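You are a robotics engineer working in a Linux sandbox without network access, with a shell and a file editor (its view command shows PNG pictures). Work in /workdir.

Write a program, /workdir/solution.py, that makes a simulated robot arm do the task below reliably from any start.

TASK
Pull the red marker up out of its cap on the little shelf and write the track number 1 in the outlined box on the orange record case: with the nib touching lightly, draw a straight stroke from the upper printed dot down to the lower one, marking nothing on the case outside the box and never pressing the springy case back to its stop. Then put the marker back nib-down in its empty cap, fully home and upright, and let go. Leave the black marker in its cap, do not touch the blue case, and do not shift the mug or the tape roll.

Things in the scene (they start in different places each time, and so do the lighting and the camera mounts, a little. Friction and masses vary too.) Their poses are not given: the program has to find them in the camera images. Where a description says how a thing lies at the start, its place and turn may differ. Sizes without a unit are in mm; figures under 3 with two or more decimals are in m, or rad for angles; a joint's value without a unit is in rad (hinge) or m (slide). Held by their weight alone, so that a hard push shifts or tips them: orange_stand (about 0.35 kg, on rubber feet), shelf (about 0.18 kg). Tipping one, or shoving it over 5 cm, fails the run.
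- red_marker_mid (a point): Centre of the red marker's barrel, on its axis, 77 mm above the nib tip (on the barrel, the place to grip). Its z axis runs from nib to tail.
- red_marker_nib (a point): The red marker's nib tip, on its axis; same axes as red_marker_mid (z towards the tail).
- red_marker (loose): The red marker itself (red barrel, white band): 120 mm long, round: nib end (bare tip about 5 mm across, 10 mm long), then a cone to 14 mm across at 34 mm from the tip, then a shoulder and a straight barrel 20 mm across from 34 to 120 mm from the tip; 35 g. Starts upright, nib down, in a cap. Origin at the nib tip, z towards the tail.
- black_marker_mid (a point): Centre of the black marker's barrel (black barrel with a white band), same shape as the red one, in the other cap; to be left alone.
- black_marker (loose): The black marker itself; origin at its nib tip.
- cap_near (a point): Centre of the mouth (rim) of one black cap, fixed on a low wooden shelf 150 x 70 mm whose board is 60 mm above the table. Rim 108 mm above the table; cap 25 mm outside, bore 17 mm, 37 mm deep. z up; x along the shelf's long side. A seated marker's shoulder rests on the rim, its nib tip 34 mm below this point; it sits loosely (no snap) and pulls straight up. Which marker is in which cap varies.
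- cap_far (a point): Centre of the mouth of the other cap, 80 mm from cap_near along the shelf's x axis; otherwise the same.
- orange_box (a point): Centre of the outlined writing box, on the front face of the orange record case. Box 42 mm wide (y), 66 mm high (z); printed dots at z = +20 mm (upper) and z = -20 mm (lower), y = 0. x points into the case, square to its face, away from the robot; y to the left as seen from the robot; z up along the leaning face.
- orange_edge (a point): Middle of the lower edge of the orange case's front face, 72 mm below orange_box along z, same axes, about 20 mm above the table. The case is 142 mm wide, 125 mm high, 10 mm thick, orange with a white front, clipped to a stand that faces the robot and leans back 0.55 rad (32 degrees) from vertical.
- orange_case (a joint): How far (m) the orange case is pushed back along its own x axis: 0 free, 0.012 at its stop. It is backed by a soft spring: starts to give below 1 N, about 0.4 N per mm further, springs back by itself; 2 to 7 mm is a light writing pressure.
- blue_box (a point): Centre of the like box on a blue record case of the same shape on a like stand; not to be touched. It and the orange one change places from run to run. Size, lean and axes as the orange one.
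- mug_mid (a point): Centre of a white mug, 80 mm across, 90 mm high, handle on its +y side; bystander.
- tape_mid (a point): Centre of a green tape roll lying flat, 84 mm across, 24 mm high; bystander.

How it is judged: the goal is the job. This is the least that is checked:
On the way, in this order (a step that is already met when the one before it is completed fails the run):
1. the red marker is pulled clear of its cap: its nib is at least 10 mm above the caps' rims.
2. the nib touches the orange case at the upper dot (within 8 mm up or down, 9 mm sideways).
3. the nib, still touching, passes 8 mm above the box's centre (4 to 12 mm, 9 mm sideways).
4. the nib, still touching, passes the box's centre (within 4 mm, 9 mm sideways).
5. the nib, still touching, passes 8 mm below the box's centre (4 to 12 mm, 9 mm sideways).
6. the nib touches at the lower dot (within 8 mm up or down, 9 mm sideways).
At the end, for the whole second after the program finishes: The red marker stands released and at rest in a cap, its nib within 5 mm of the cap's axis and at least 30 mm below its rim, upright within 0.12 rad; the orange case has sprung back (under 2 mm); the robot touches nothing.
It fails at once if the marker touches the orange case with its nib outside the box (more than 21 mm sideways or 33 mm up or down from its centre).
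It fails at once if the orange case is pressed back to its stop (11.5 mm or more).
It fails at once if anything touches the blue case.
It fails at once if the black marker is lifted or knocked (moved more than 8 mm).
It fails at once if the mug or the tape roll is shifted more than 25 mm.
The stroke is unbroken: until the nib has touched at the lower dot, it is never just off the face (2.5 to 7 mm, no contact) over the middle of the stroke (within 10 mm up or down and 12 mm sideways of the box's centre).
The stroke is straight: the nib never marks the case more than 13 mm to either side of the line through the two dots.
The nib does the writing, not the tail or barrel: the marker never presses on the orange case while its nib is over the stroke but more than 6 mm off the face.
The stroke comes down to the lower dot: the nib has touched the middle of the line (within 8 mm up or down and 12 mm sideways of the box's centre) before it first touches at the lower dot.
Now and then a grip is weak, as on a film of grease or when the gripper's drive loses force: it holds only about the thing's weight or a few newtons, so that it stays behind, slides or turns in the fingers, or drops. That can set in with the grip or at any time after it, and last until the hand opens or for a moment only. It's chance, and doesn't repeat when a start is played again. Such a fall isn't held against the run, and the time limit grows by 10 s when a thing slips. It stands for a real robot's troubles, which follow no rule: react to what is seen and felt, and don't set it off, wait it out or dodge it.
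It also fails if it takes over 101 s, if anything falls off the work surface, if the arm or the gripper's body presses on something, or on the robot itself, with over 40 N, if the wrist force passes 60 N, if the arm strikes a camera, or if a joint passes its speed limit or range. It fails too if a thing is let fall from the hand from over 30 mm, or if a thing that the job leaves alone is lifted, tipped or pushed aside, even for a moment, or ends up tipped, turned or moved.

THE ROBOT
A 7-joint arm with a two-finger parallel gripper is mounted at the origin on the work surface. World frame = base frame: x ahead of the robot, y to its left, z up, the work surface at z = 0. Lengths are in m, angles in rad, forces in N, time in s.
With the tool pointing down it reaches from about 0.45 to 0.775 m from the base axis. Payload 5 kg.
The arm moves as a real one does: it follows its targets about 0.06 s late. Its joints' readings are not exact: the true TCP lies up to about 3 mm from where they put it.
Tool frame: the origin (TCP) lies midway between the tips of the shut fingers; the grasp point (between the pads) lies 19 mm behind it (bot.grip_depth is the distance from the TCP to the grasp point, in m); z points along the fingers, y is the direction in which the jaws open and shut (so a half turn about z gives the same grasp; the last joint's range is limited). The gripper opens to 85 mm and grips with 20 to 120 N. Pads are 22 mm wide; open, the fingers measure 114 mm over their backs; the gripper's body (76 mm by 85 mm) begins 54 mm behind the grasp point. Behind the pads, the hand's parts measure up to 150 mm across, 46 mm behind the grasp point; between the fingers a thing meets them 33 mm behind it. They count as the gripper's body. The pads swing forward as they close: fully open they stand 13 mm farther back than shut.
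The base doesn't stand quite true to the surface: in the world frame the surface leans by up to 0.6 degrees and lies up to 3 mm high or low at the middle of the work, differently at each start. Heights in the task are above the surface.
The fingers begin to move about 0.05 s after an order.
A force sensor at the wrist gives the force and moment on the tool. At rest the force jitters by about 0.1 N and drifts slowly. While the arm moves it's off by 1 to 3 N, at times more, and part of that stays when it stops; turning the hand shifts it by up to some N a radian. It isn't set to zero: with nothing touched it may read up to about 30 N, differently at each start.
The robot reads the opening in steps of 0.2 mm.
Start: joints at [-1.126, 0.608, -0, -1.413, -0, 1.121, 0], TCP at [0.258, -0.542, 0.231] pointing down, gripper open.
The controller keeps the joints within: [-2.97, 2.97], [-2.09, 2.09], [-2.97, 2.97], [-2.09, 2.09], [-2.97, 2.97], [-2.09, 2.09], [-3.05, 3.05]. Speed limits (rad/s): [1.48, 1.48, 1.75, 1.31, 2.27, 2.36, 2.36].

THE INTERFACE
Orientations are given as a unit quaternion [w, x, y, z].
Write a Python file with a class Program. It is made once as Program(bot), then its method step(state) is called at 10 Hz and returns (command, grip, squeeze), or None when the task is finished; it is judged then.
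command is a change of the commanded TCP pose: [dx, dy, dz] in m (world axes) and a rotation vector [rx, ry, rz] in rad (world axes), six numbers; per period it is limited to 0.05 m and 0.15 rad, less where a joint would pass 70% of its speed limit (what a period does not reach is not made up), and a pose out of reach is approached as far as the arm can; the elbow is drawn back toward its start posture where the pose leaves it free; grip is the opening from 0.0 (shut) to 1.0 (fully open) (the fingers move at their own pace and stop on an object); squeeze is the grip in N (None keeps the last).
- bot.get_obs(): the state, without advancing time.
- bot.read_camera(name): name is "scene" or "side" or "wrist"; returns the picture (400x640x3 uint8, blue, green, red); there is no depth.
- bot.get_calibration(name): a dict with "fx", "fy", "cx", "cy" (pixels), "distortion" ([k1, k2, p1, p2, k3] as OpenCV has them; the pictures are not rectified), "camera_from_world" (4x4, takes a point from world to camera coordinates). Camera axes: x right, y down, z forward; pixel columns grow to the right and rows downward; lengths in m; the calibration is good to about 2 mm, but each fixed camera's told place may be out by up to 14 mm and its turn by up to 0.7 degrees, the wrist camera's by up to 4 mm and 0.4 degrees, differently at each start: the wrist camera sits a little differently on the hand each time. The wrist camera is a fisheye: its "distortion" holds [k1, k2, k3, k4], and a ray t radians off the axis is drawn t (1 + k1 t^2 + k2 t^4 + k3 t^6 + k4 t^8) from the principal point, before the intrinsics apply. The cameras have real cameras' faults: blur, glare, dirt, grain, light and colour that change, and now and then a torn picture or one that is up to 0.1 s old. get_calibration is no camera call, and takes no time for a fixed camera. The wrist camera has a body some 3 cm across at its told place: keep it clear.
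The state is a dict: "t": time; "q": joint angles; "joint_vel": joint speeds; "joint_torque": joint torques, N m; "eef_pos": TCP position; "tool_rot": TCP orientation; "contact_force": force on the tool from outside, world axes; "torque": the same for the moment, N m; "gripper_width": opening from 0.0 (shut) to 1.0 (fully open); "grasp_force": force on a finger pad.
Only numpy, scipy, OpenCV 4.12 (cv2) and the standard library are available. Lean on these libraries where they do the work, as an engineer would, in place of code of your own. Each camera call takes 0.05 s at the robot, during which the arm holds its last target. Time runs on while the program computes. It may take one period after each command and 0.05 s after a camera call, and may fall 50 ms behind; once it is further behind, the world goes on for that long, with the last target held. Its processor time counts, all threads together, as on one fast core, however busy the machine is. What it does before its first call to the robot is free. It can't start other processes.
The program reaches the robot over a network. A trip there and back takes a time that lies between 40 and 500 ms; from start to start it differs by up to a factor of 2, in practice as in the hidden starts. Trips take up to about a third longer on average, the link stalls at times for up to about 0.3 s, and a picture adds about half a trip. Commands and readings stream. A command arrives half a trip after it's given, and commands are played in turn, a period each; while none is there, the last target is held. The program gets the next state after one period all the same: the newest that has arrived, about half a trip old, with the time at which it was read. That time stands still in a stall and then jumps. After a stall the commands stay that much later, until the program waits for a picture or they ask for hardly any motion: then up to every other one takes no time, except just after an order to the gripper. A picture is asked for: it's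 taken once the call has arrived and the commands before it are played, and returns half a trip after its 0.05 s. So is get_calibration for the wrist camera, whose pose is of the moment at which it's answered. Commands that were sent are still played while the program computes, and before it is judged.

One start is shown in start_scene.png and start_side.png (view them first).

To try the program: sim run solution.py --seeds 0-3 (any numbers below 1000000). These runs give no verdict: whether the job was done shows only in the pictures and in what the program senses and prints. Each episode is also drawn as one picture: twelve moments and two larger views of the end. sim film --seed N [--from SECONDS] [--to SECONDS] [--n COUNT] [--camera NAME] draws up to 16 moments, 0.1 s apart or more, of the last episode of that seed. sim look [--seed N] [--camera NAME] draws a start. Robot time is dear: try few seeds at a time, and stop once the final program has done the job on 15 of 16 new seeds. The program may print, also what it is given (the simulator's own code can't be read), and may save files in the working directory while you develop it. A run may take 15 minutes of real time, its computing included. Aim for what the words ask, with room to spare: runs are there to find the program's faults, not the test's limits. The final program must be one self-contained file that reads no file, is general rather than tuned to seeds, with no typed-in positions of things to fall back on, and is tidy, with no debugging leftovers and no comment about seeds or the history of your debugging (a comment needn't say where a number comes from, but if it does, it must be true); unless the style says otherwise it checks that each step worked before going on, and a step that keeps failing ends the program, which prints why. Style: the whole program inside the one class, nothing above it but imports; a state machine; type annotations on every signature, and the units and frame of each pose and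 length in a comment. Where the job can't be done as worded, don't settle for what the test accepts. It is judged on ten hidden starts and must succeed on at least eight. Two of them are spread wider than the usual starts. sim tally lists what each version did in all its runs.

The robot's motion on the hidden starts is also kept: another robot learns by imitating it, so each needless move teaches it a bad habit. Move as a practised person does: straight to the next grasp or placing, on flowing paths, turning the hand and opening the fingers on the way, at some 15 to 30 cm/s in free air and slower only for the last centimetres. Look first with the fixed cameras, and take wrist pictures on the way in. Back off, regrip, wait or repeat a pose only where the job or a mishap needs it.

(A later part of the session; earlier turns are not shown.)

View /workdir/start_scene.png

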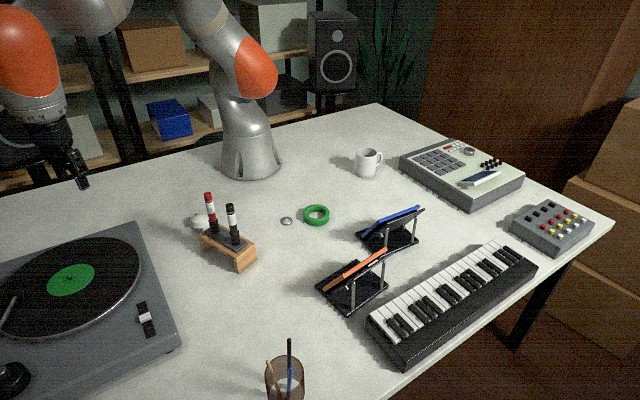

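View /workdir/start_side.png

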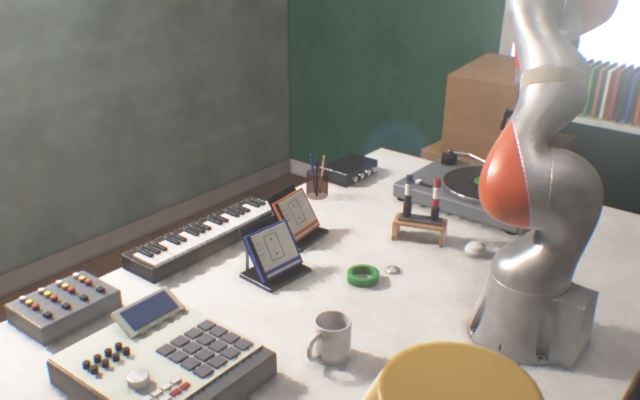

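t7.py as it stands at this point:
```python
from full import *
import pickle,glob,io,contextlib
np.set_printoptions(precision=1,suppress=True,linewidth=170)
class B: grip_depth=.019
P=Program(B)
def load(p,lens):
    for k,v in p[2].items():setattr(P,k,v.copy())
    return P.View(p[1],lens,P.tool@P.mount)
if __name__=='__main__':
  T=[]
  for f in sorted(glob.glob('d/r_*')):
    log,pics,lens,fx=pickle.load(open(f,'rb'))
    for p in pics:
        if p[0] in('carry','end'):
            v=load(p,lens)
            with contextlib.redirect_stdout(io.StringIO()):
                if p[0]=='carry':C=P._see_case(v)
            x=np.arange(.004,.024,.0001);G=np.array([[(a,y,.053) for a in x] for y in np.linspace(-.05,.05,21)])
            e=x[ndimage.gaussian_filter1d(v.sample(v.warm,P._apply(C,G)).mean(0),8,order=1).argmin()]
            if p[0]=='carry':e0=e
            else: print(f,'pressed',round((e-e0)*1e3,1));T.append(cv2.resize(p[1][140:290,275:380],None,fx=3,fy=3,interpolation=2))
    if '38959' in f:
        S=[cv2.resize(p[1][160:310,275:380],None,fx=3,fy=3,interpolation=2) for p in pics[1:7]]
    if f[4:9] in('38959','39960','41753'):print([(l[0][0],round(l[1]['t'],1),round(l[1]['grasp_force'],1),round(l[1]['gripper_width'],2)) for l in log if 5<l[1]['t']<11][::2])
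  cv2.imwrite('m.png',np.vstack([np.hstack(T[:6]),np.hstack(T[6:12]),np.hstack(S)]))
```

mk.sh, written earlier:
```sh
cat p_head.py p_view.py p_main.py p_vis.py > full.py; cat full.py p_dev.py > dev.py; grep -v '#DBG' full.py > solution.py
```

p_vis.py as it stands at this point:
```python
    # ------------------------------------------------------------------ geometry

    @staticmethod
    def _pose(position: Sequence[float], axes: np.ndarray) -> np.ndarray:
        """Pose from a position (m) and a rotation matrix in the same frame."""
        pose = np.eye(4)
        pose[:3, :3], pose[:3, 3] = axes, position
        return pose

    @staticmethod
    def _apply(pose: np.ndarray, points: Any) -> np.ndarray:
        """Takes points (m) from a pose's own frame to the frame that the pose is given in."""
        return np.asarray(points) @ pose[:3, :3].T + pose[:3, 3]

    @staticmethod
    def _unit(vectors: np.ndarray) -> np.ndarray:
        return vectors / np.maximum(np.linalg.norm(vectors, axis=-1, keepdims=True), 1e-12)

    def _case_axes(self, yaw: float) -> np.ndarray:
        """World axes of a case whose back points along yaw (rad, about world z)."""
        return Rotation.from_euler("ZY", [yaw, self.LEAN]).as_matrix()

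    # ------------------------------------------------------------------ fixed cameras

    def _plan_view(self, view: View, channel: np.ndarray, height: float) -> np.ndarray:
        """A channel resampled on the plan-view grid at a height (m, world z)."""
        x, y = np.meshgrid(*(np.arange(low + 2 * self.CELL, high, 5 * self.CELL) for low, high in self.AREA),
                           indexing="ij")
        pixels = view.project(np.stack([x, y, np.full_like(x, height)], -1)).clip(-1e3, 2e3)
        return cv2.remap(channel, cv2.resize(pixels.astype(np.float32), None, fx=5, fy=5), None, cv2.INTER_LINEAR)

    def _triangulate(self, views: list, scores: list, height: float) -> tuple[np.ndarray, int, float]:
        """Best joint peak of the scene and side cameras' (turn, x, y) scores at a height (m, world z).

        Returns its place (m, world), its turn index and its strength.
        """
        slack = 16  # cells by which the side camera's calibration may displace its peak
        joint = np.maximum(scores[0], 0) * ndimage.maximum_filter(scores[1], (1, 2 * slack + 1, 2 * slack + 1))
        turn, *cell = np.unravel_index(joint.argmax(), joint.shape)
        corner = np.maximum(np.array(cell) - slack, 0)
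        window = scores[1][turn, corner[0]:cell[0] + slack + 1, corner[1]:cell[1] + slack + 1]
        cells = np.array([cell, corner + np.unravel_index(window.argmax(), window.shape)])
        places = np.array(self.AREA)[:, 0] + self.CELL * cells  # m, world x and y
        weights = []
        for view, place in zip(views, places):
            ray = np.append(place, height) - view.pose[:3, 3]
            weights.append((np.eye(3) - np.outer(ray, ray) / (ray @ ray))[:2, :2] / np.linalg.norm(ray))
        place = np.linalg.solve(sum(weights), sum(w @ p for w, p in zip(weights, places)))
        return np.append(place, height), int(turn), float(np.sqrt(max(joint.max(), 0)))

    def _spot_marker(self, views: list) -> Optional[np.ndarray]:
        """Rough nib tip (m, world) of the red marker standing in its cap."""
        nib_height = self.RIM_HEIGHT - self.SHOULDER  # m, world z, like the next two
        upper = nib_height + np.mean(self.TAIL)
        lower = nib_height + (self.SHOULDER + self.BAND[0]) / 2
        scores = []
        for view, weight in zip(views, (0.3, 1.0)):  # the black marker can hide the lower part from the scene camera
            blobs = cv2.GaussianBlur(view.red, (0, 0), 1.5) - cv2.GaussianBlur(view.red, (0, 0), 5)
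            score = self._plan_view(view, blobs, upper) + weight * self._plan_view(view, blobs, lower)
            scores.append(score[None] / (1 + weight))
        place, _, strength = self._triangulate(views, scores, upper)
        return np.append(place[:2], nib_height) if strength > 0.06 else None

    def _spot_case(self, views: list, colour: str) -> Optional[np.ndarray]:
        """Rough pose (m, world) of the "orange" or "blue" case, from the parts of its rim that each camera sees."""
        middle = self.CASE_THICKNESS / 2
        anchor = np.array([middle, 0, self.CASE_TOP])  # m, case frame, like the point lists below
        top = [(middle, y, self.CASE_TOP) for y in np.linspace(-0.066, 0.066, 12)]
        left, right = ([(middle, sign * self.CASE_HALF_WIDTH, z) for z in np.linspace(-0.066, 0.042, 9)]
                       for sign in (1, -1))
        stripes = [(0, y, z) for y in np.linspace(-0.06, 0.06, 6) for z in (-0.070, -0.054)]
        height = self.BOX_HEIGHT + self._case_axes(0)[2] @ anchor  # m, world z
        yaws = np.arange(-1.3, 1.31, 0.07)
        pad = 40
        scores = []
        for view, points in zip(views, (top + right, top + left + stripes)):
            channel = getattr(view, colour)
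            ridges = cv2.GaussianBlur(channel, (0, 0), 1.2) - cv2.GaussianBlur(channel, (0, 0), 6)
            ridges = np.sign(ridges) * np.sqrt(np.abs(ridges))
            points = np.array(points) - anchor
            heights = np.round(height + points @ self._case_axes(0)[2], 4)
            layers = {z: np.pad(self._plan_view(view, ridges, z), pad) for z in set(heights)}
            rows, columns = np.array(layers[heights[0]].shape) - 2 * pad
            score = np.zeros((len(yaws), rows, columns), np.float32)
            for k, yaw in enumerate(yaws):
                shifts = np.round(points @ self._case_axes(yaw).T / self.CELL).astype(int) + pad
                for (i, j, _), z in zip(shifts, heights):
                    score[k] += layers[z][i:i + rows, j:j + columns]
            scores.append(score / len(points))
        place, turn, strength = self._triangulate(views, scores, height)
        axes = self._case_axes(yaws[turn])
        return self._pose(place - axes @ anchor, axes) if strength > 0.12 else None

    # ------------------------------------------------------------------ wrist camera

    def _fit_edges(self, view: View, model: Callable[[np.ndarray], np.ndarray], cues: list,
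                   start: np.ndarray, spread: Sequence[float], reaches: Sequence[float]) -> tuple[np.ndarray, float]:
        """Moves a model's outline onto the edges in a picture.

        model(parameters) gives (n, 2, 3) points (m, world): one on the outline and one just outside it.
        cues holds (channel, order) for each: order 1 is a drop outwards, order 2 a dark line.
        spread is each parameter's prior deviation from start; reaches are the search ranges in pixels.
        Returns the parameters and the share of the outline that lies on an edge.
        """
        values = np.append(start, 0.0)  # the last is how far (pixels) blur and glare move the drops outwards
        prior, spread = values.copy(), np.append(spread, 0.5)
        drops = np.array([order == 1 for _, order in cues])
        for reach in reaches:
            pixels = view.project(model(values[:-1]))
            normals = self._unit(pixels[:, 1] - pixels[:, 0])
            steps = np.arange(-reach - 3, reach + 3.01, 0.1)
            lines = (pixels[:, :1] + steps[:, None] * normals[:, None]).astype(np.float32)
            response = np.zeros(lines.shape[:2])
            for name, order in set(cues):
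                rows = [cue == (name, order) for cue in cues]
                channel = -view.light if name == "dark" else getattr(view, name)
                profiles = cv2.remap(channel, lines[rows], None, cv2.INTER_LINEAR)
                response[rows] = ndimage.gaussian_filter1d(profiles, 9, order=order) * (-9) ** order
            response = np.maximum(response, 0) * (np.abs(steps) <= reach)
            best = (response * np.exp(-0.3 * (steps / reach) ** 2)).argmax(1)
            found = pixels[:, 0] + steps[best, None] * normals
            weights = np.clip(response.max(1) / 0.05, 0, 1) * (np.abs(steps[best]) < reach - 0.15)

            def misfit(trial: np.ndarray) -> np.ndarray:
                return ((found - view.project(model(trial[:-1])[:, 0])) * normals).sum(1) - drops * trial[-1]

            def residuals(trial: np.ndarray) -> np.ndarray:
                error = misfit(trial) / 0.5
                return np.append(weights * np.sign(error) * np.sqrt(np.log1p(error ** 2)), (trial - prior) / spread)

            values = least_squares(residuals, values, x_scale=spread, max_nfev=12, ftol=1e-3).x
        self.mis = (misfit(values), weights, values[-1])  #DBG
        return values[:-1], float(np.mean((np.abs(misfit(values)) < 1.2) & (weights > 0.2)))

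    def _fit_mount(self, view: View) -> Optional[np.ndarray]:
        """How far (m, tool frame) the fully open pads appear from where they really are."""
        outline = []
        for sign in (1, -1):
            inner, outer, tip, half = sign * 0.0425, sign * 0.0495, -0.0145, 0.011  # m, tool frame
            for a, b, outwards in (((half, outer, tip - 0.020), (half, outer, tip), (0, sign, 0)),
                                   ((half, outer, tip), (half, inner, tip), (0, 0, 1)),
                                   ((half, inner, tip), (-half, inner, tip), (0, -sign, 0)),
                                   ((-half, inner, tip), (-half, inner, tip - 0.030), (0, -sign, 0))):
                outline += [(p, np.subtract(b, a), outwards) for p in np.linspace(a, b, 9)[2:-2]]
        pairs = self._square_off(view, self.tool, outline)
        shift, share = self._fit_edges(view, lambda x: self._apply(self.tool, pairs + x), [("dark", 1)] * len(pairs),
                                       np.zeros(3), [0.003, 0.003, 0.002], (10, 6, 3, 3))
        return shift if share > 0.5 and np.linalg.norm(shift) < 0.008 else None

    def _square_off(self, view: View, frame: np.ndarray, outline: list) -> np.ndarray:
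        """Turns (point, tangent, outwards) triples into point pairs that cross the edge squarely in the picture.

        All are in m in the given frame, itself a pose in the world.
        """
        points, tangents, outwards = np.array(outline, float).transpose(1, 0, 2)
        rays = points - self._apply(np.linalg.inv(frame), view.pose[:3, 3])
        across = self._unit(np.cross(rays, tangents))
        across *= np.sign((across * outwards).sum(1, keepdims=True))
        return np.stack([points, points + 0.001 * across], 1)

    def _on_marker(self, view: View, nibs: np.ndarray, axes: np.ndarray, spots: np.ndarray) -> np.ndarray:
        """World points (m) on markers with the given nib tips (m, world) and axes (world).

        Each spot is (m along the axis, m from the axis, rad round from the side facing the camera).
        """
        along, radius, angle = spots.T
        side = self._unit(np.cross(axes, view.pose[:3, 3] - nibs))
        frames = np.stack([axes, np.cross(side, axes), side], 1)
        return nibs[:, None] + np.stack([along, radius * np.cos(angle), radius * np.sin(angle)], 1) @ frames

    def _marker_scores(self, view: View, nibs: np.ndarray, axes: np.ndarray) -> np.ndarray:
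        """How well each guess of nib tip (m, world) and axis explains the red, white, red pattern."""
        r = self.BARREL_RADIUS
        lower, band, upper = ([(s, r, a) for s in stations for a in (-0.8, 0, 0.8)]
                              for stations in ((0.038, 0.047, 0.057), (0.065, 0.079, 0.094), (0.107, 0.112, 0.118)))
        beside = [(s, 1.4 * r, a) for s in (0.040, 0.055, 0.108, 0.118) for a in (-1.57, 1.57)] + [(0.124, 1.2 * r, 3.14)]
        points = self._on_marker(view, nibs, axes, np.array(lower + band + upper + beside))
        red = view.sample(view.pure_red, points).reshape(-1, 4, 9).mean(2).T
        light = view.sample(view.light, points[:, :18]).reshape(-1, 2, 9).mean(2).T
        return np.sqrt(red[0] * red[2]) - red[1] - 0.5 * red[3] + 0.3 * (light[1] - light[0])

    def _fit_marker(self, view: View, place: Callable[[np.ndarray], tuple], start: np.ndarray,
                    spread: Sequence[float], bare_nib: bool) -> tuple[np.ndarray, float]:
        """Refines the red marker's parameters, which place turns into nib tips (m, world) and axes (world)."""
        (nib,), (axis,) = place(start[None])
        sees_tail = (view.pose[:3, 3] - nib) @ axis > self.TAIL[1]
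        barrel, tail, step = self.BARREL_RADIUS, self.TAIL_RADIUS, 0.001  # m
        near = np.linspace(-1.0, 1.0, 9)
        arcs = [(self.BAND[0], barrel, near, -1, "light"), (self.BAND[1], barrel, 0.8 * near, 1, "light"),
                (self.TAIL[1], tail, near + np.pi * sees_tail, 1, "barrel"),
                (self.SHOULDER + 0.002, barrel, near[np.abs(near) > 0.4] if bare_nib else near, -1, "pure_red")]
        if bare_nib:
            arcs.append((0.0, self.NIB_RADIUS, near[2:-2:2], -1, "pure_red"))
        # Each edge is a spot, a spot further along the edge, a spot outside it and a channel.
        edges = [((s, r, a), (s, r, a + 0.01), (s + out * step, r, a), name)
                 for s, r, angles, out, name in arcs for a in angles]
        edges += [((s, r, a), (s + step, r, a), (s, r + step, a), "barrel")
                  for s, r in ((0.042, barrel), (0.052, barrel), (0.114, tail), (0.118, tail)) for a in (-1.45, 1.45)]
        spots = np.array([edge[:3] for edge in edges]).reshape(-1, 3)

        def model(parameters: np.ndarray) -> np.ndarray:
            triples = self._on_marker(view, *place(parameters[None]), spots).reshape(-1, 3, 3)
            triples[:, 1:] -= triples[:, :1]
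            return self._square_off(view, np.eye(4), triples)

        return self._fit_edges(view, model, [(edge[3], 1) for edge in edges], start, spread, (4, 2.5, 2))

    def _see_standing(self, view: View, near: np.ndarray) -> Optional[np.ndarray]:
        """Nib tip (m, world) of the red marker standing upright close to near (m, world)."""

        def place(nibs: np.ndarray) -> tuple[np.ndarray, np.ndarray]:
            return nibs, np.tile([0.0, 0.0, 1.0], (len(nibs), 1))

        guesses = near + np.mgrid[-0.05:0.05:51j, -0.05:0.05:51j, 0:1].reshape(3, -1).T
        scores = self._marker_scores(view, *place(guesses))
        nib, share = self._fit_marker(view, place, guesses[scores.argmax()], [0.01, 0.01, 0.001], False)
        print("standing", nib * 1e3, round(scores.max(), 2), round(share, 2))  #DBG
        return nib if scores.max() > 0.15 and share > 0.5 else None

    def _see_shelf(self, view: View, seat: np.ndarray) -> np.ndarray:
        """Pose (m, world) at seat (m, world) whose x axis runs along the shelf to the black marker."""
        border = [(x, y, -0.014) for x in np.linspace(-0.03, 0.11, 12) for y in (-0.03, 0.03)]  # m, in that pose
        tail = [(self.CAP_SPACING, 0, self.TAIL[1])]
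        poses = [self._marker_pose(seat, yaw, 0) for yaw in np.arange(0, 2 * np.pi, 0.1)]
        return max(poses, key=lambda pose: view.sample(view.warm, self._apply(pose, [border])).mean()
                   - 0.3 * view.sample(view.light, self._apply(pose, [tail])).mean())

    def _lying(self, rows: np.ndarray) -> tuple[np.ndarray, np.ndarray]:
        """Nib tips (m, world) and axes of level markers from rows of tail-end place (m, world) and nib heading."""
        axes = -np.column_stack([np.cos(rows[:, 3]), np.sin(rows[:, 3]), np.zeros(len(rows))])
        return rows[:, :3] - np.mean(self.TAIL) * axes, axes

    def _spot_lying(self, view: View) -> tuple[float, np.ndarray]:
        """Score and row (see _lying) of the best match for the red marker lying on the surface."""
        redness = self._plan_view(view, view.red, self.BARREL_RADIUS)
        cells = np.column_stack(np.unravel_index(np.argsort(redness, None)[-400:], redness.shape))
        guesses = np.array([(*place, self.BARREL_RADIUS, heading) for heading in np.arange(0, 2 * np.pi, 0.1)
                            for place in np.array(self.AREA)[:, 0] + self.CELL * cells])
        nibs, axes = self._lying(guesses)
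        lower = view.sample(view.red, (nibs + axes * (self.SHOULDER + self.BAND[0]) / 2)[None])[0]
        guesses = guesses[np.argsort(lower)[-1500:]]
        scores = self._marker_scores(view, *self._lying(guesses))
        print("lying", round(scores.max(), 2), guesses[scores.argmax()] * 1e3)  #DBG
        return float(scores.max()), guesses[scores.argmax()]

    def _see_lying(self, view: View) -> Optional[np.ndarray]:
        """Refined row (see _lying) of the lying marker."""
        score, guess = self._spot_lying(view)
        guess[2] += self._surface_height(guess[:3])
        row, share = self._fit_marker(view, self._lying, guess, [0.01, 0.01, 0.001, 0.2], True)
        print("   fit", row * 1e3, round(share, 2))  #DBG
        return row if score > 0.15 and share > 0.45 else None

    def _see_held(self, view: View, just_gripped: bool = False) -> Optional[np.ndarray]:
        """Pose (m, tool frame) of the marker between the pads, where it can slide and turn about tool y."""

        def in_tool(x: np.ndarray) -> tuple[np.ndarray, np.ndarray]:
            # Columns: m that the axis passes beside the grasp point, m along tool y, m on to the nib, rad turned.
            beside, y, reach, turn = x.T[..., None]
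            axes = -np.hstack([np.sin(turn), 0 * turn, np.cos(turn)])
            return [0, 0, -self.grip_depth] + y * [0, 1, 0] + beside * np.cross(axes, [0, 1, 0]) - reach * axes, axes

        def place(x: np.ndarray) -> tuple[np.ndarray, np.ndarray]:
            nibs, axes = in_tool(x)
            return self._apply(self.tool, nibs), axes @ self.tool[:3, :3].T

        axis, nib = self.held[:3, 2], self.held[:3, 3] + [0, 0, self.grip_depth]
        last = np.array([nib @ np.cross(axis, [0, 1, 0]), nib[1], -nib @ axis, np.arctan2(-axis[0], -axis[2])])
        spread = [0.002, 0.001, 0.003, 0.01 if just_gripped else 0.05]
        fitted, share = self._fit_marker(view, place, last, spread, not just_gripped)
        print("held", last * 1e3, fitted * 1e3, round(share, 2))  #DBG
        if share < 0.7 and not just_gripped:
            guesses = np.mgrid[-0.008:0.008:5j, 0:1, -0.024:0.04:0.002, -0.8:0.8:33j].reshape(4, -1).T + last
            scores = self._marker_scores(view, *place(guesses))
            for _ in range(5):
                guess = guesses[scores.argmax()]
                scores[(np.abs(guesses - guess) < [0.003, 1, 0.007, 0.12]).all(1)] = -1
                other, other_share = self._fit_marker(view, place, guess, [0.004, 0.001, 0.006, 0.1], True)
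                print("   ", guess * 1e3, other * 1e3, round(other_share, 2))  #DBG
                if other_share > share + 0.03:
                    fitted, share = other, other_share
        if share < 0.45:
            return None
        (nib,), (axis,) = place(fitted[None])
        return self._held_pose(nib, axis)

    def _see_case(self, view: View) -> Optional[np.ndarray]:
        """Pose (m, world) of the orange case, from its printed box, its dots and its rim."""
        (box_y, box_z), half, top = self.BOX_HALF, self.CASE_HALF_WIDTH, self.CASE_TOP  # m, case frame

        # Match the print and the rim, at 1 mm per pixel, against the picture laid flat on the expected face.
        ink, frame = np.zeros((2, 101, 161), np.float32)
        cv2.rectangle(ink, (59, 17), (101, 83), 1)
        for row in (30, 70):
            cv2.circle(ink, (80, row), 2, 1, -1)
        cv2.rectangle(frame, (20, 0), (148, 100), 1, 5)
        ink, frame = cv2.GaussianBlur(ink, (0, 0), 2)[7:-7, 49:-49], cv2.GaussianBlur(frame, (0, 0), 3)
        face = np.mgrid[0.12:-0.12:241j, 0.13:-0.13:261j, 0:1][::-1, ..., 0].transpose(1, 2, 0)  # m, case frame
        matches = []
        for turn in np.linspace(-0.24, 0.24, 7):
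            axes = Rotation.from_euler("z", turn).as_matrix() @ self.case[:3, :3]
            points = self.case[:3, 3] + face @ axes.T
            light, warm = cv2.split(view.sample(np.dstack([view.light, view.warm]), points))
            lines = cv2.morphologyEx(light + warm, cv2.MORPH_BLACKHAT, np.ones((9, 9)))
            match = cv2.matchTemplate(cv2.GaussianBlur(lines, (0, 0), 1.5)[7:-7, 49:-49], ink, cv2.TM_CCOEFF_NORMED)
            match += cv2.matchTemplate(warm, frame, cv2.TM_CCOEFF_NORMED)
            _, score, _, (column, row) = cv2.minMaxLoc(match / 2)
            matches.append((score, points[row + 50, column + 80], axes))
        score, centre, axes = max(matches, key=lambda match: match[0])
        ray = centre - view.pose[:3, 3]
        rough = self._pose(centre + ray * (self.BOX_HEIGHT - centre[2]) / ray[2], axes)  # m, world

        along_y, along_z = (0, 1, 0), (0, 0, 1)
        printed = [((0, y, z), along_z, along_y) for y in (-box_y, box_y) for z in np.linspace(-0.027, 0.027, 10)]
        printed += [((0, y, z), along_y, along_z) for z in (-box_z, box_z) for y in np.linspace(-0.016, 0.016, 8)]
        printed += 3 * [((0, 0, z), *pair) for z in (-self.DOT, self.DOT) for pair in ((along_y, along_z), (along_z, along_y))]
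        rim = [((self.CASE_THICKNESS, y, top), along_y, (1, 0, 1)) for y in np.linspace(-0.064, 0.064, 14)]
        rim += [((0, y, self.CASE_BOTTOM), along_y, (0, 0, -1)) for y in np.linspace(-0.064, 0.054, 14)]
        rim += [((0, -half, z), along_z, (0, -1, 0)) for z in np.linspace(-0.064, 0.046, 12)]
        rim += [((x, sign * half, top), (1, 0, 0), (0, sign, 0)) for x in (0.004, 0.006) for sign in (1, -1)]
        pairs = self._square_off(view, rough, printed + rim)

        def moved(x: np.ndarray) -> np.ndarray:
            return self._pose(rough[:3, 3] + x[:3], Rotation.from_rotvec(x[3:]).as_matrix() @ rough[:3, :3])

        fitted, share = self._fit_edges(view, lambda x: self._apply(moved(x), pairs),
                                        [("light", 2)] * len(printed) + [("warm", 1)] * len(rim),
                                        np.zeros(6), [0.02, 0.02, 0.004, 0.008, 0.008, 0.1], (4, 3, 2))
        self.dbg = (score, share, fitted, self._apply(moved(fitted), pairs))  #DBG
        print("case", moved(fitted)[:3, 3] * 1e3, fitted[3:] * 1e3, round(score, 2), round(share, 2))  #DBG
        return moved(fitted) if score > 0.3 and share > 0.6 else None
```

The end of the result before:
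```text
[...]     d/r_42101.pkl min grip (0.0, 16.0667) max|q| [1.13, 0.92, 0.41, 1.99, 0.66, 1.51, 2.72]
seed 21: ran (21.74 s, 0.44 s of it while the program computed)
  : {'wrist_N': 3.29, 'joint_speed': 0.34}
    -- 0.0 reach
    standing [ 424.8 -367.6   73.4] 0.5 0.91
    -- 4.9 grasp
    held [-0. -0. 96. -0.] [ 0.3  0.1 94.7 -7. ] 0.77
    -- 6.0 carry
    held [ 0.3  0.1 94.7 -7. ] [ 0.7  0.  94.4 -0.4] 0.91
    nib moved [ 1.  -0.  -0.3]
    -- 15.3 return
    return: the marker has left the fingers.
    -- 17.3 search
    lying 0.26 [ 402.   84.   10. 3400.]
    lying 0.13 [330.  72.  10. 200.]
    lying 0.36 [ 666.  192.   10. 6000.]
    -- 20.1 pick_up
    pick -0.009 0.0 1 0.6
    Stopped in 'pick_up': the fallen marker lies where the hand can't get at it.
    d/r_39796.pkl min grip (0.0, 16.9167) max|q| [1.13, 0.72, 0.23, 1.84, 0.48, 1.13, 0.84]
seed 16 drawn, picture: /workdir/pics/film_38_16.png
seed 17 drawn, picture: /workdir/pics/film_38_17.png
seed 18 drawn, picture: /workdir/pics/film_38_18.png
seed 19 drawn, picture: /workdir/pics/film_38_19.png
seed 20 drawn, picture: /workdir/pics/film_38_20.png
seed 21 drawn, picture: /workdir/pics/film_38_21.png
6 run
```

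```bash
cd /workdir; cat > t8.py <<'E'
from t7 import *
T=[]
for n,tag in (('39796','search'),('40746','search'),('40876','search'),('41316','insert'),('42101','insert'),('42389','search')):
    log,pics,lens,fx=pickle.load(open(f'd/r_{n}.pkl','rb'))
    T.append([p for p in pics if p[0]==tag][0][1])
    if n=='39796':F=[fx[-2][0],fx[-1][0]]
    if n=='42101':F.append([p for p in pics if p[0]=='pick_up'][-1][1])
cv2.imwrite('m.png',np.vstack([np.hstack(T[:3]),np.hstack(T[3:]),np.hstack(F)]))
E
python3 t8.py
```

View /workdir/m.png

View /workdir/pics/film_38_19.png

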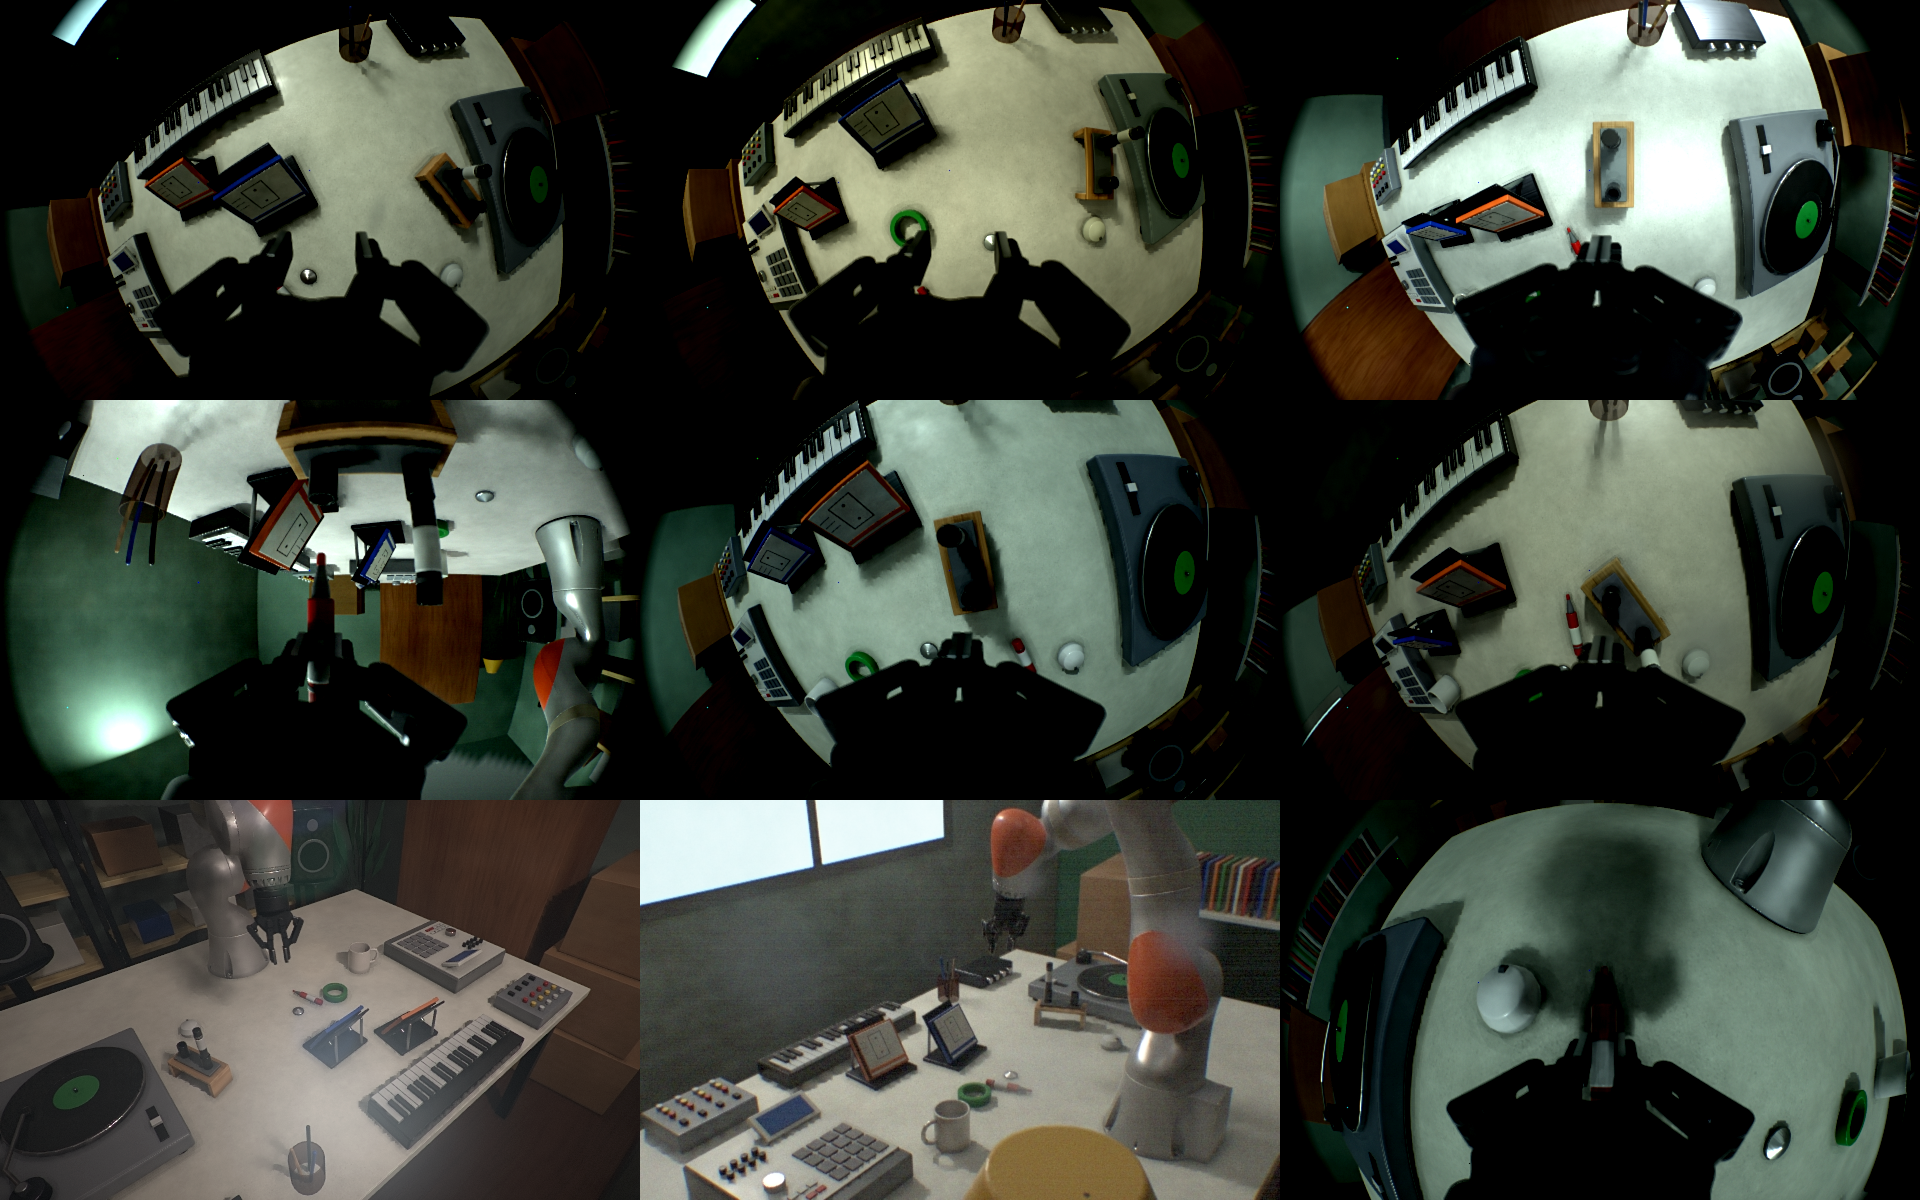

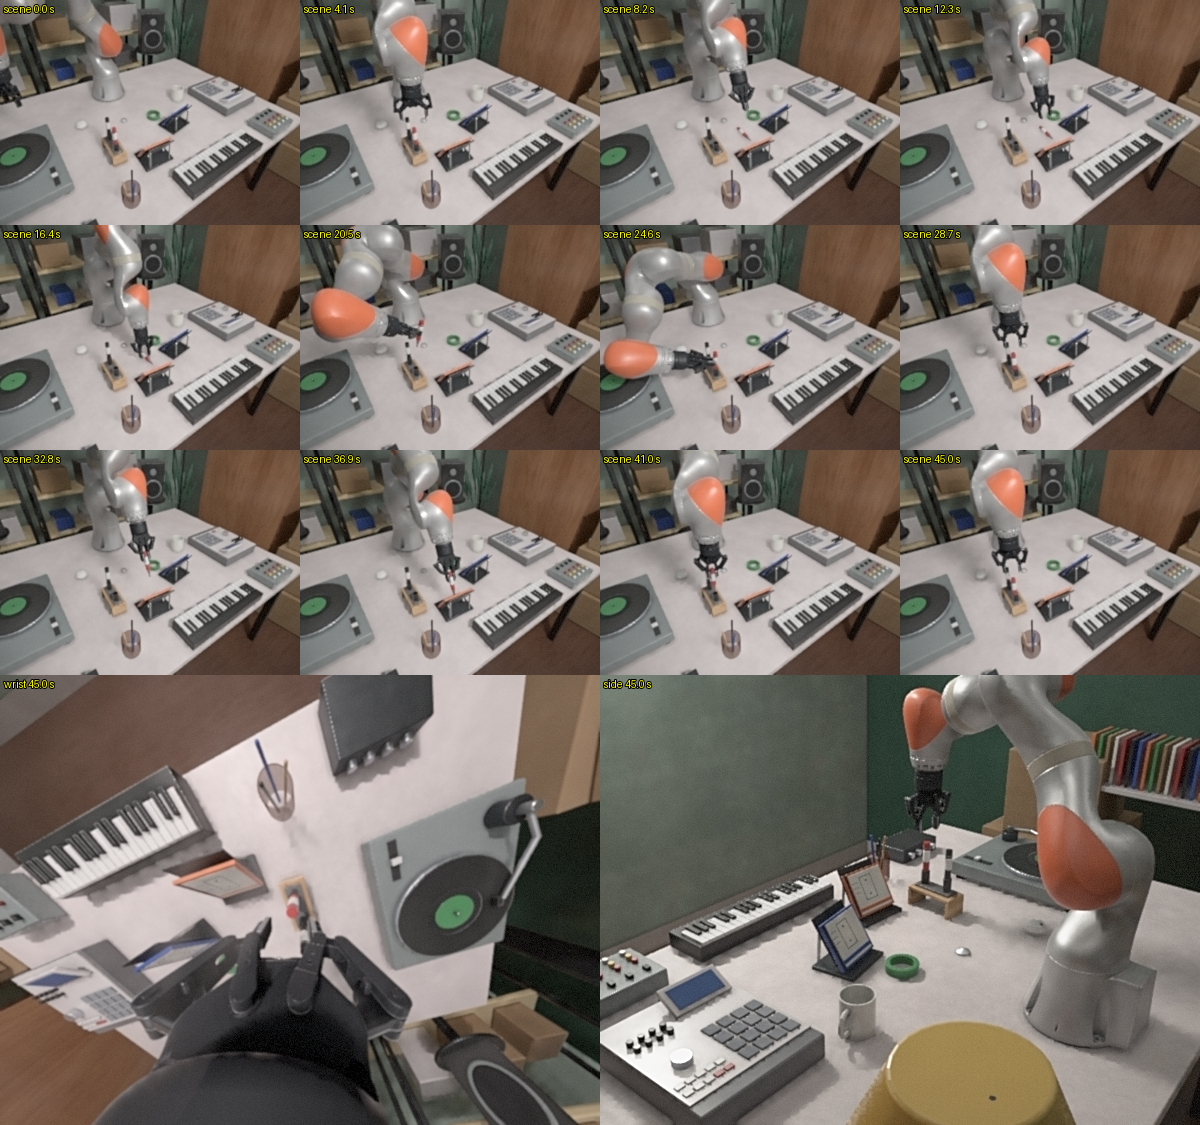

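```bash
cd /workdir; sed -i 's/self.mis = (misfit(values), weights, values\[-1\])/self.mis = (misfit(values), weights, view.project(model(values[:-1])))/' p_vis.py; sh mk.sh; cat > t8.py <<'E'
from t7 import *
T=[]
for n in ('41316','42101'):
    log,pics,lens,fx=pickle.load(open(f'd/r_{n}.pkl','rb'))
    for p in ([p for p in pics if p[0]=='pick_up'][-1],[p for p in pics if p[0]=='insert'][0]):
        P._see_held(load(p,lens),p[0]=='pick_up')
        o=cv2.resize((255*(p[1][140:320,280:360]/255)**.5).astype(np.uint8),None,fx=5,fy=5,interpolation=2)
        for u in (P.mis[2][:,0]-[280,140]+.5)*5-.5:cv2.circle(o,u.round().astype(int).tolist(),1,(0,255,0),-1)
        T.append(o)
cv2.imwrite('m.png',np.hstack(T))
E
python3 t8.py >/dev/null
```

View /workdir/m.png

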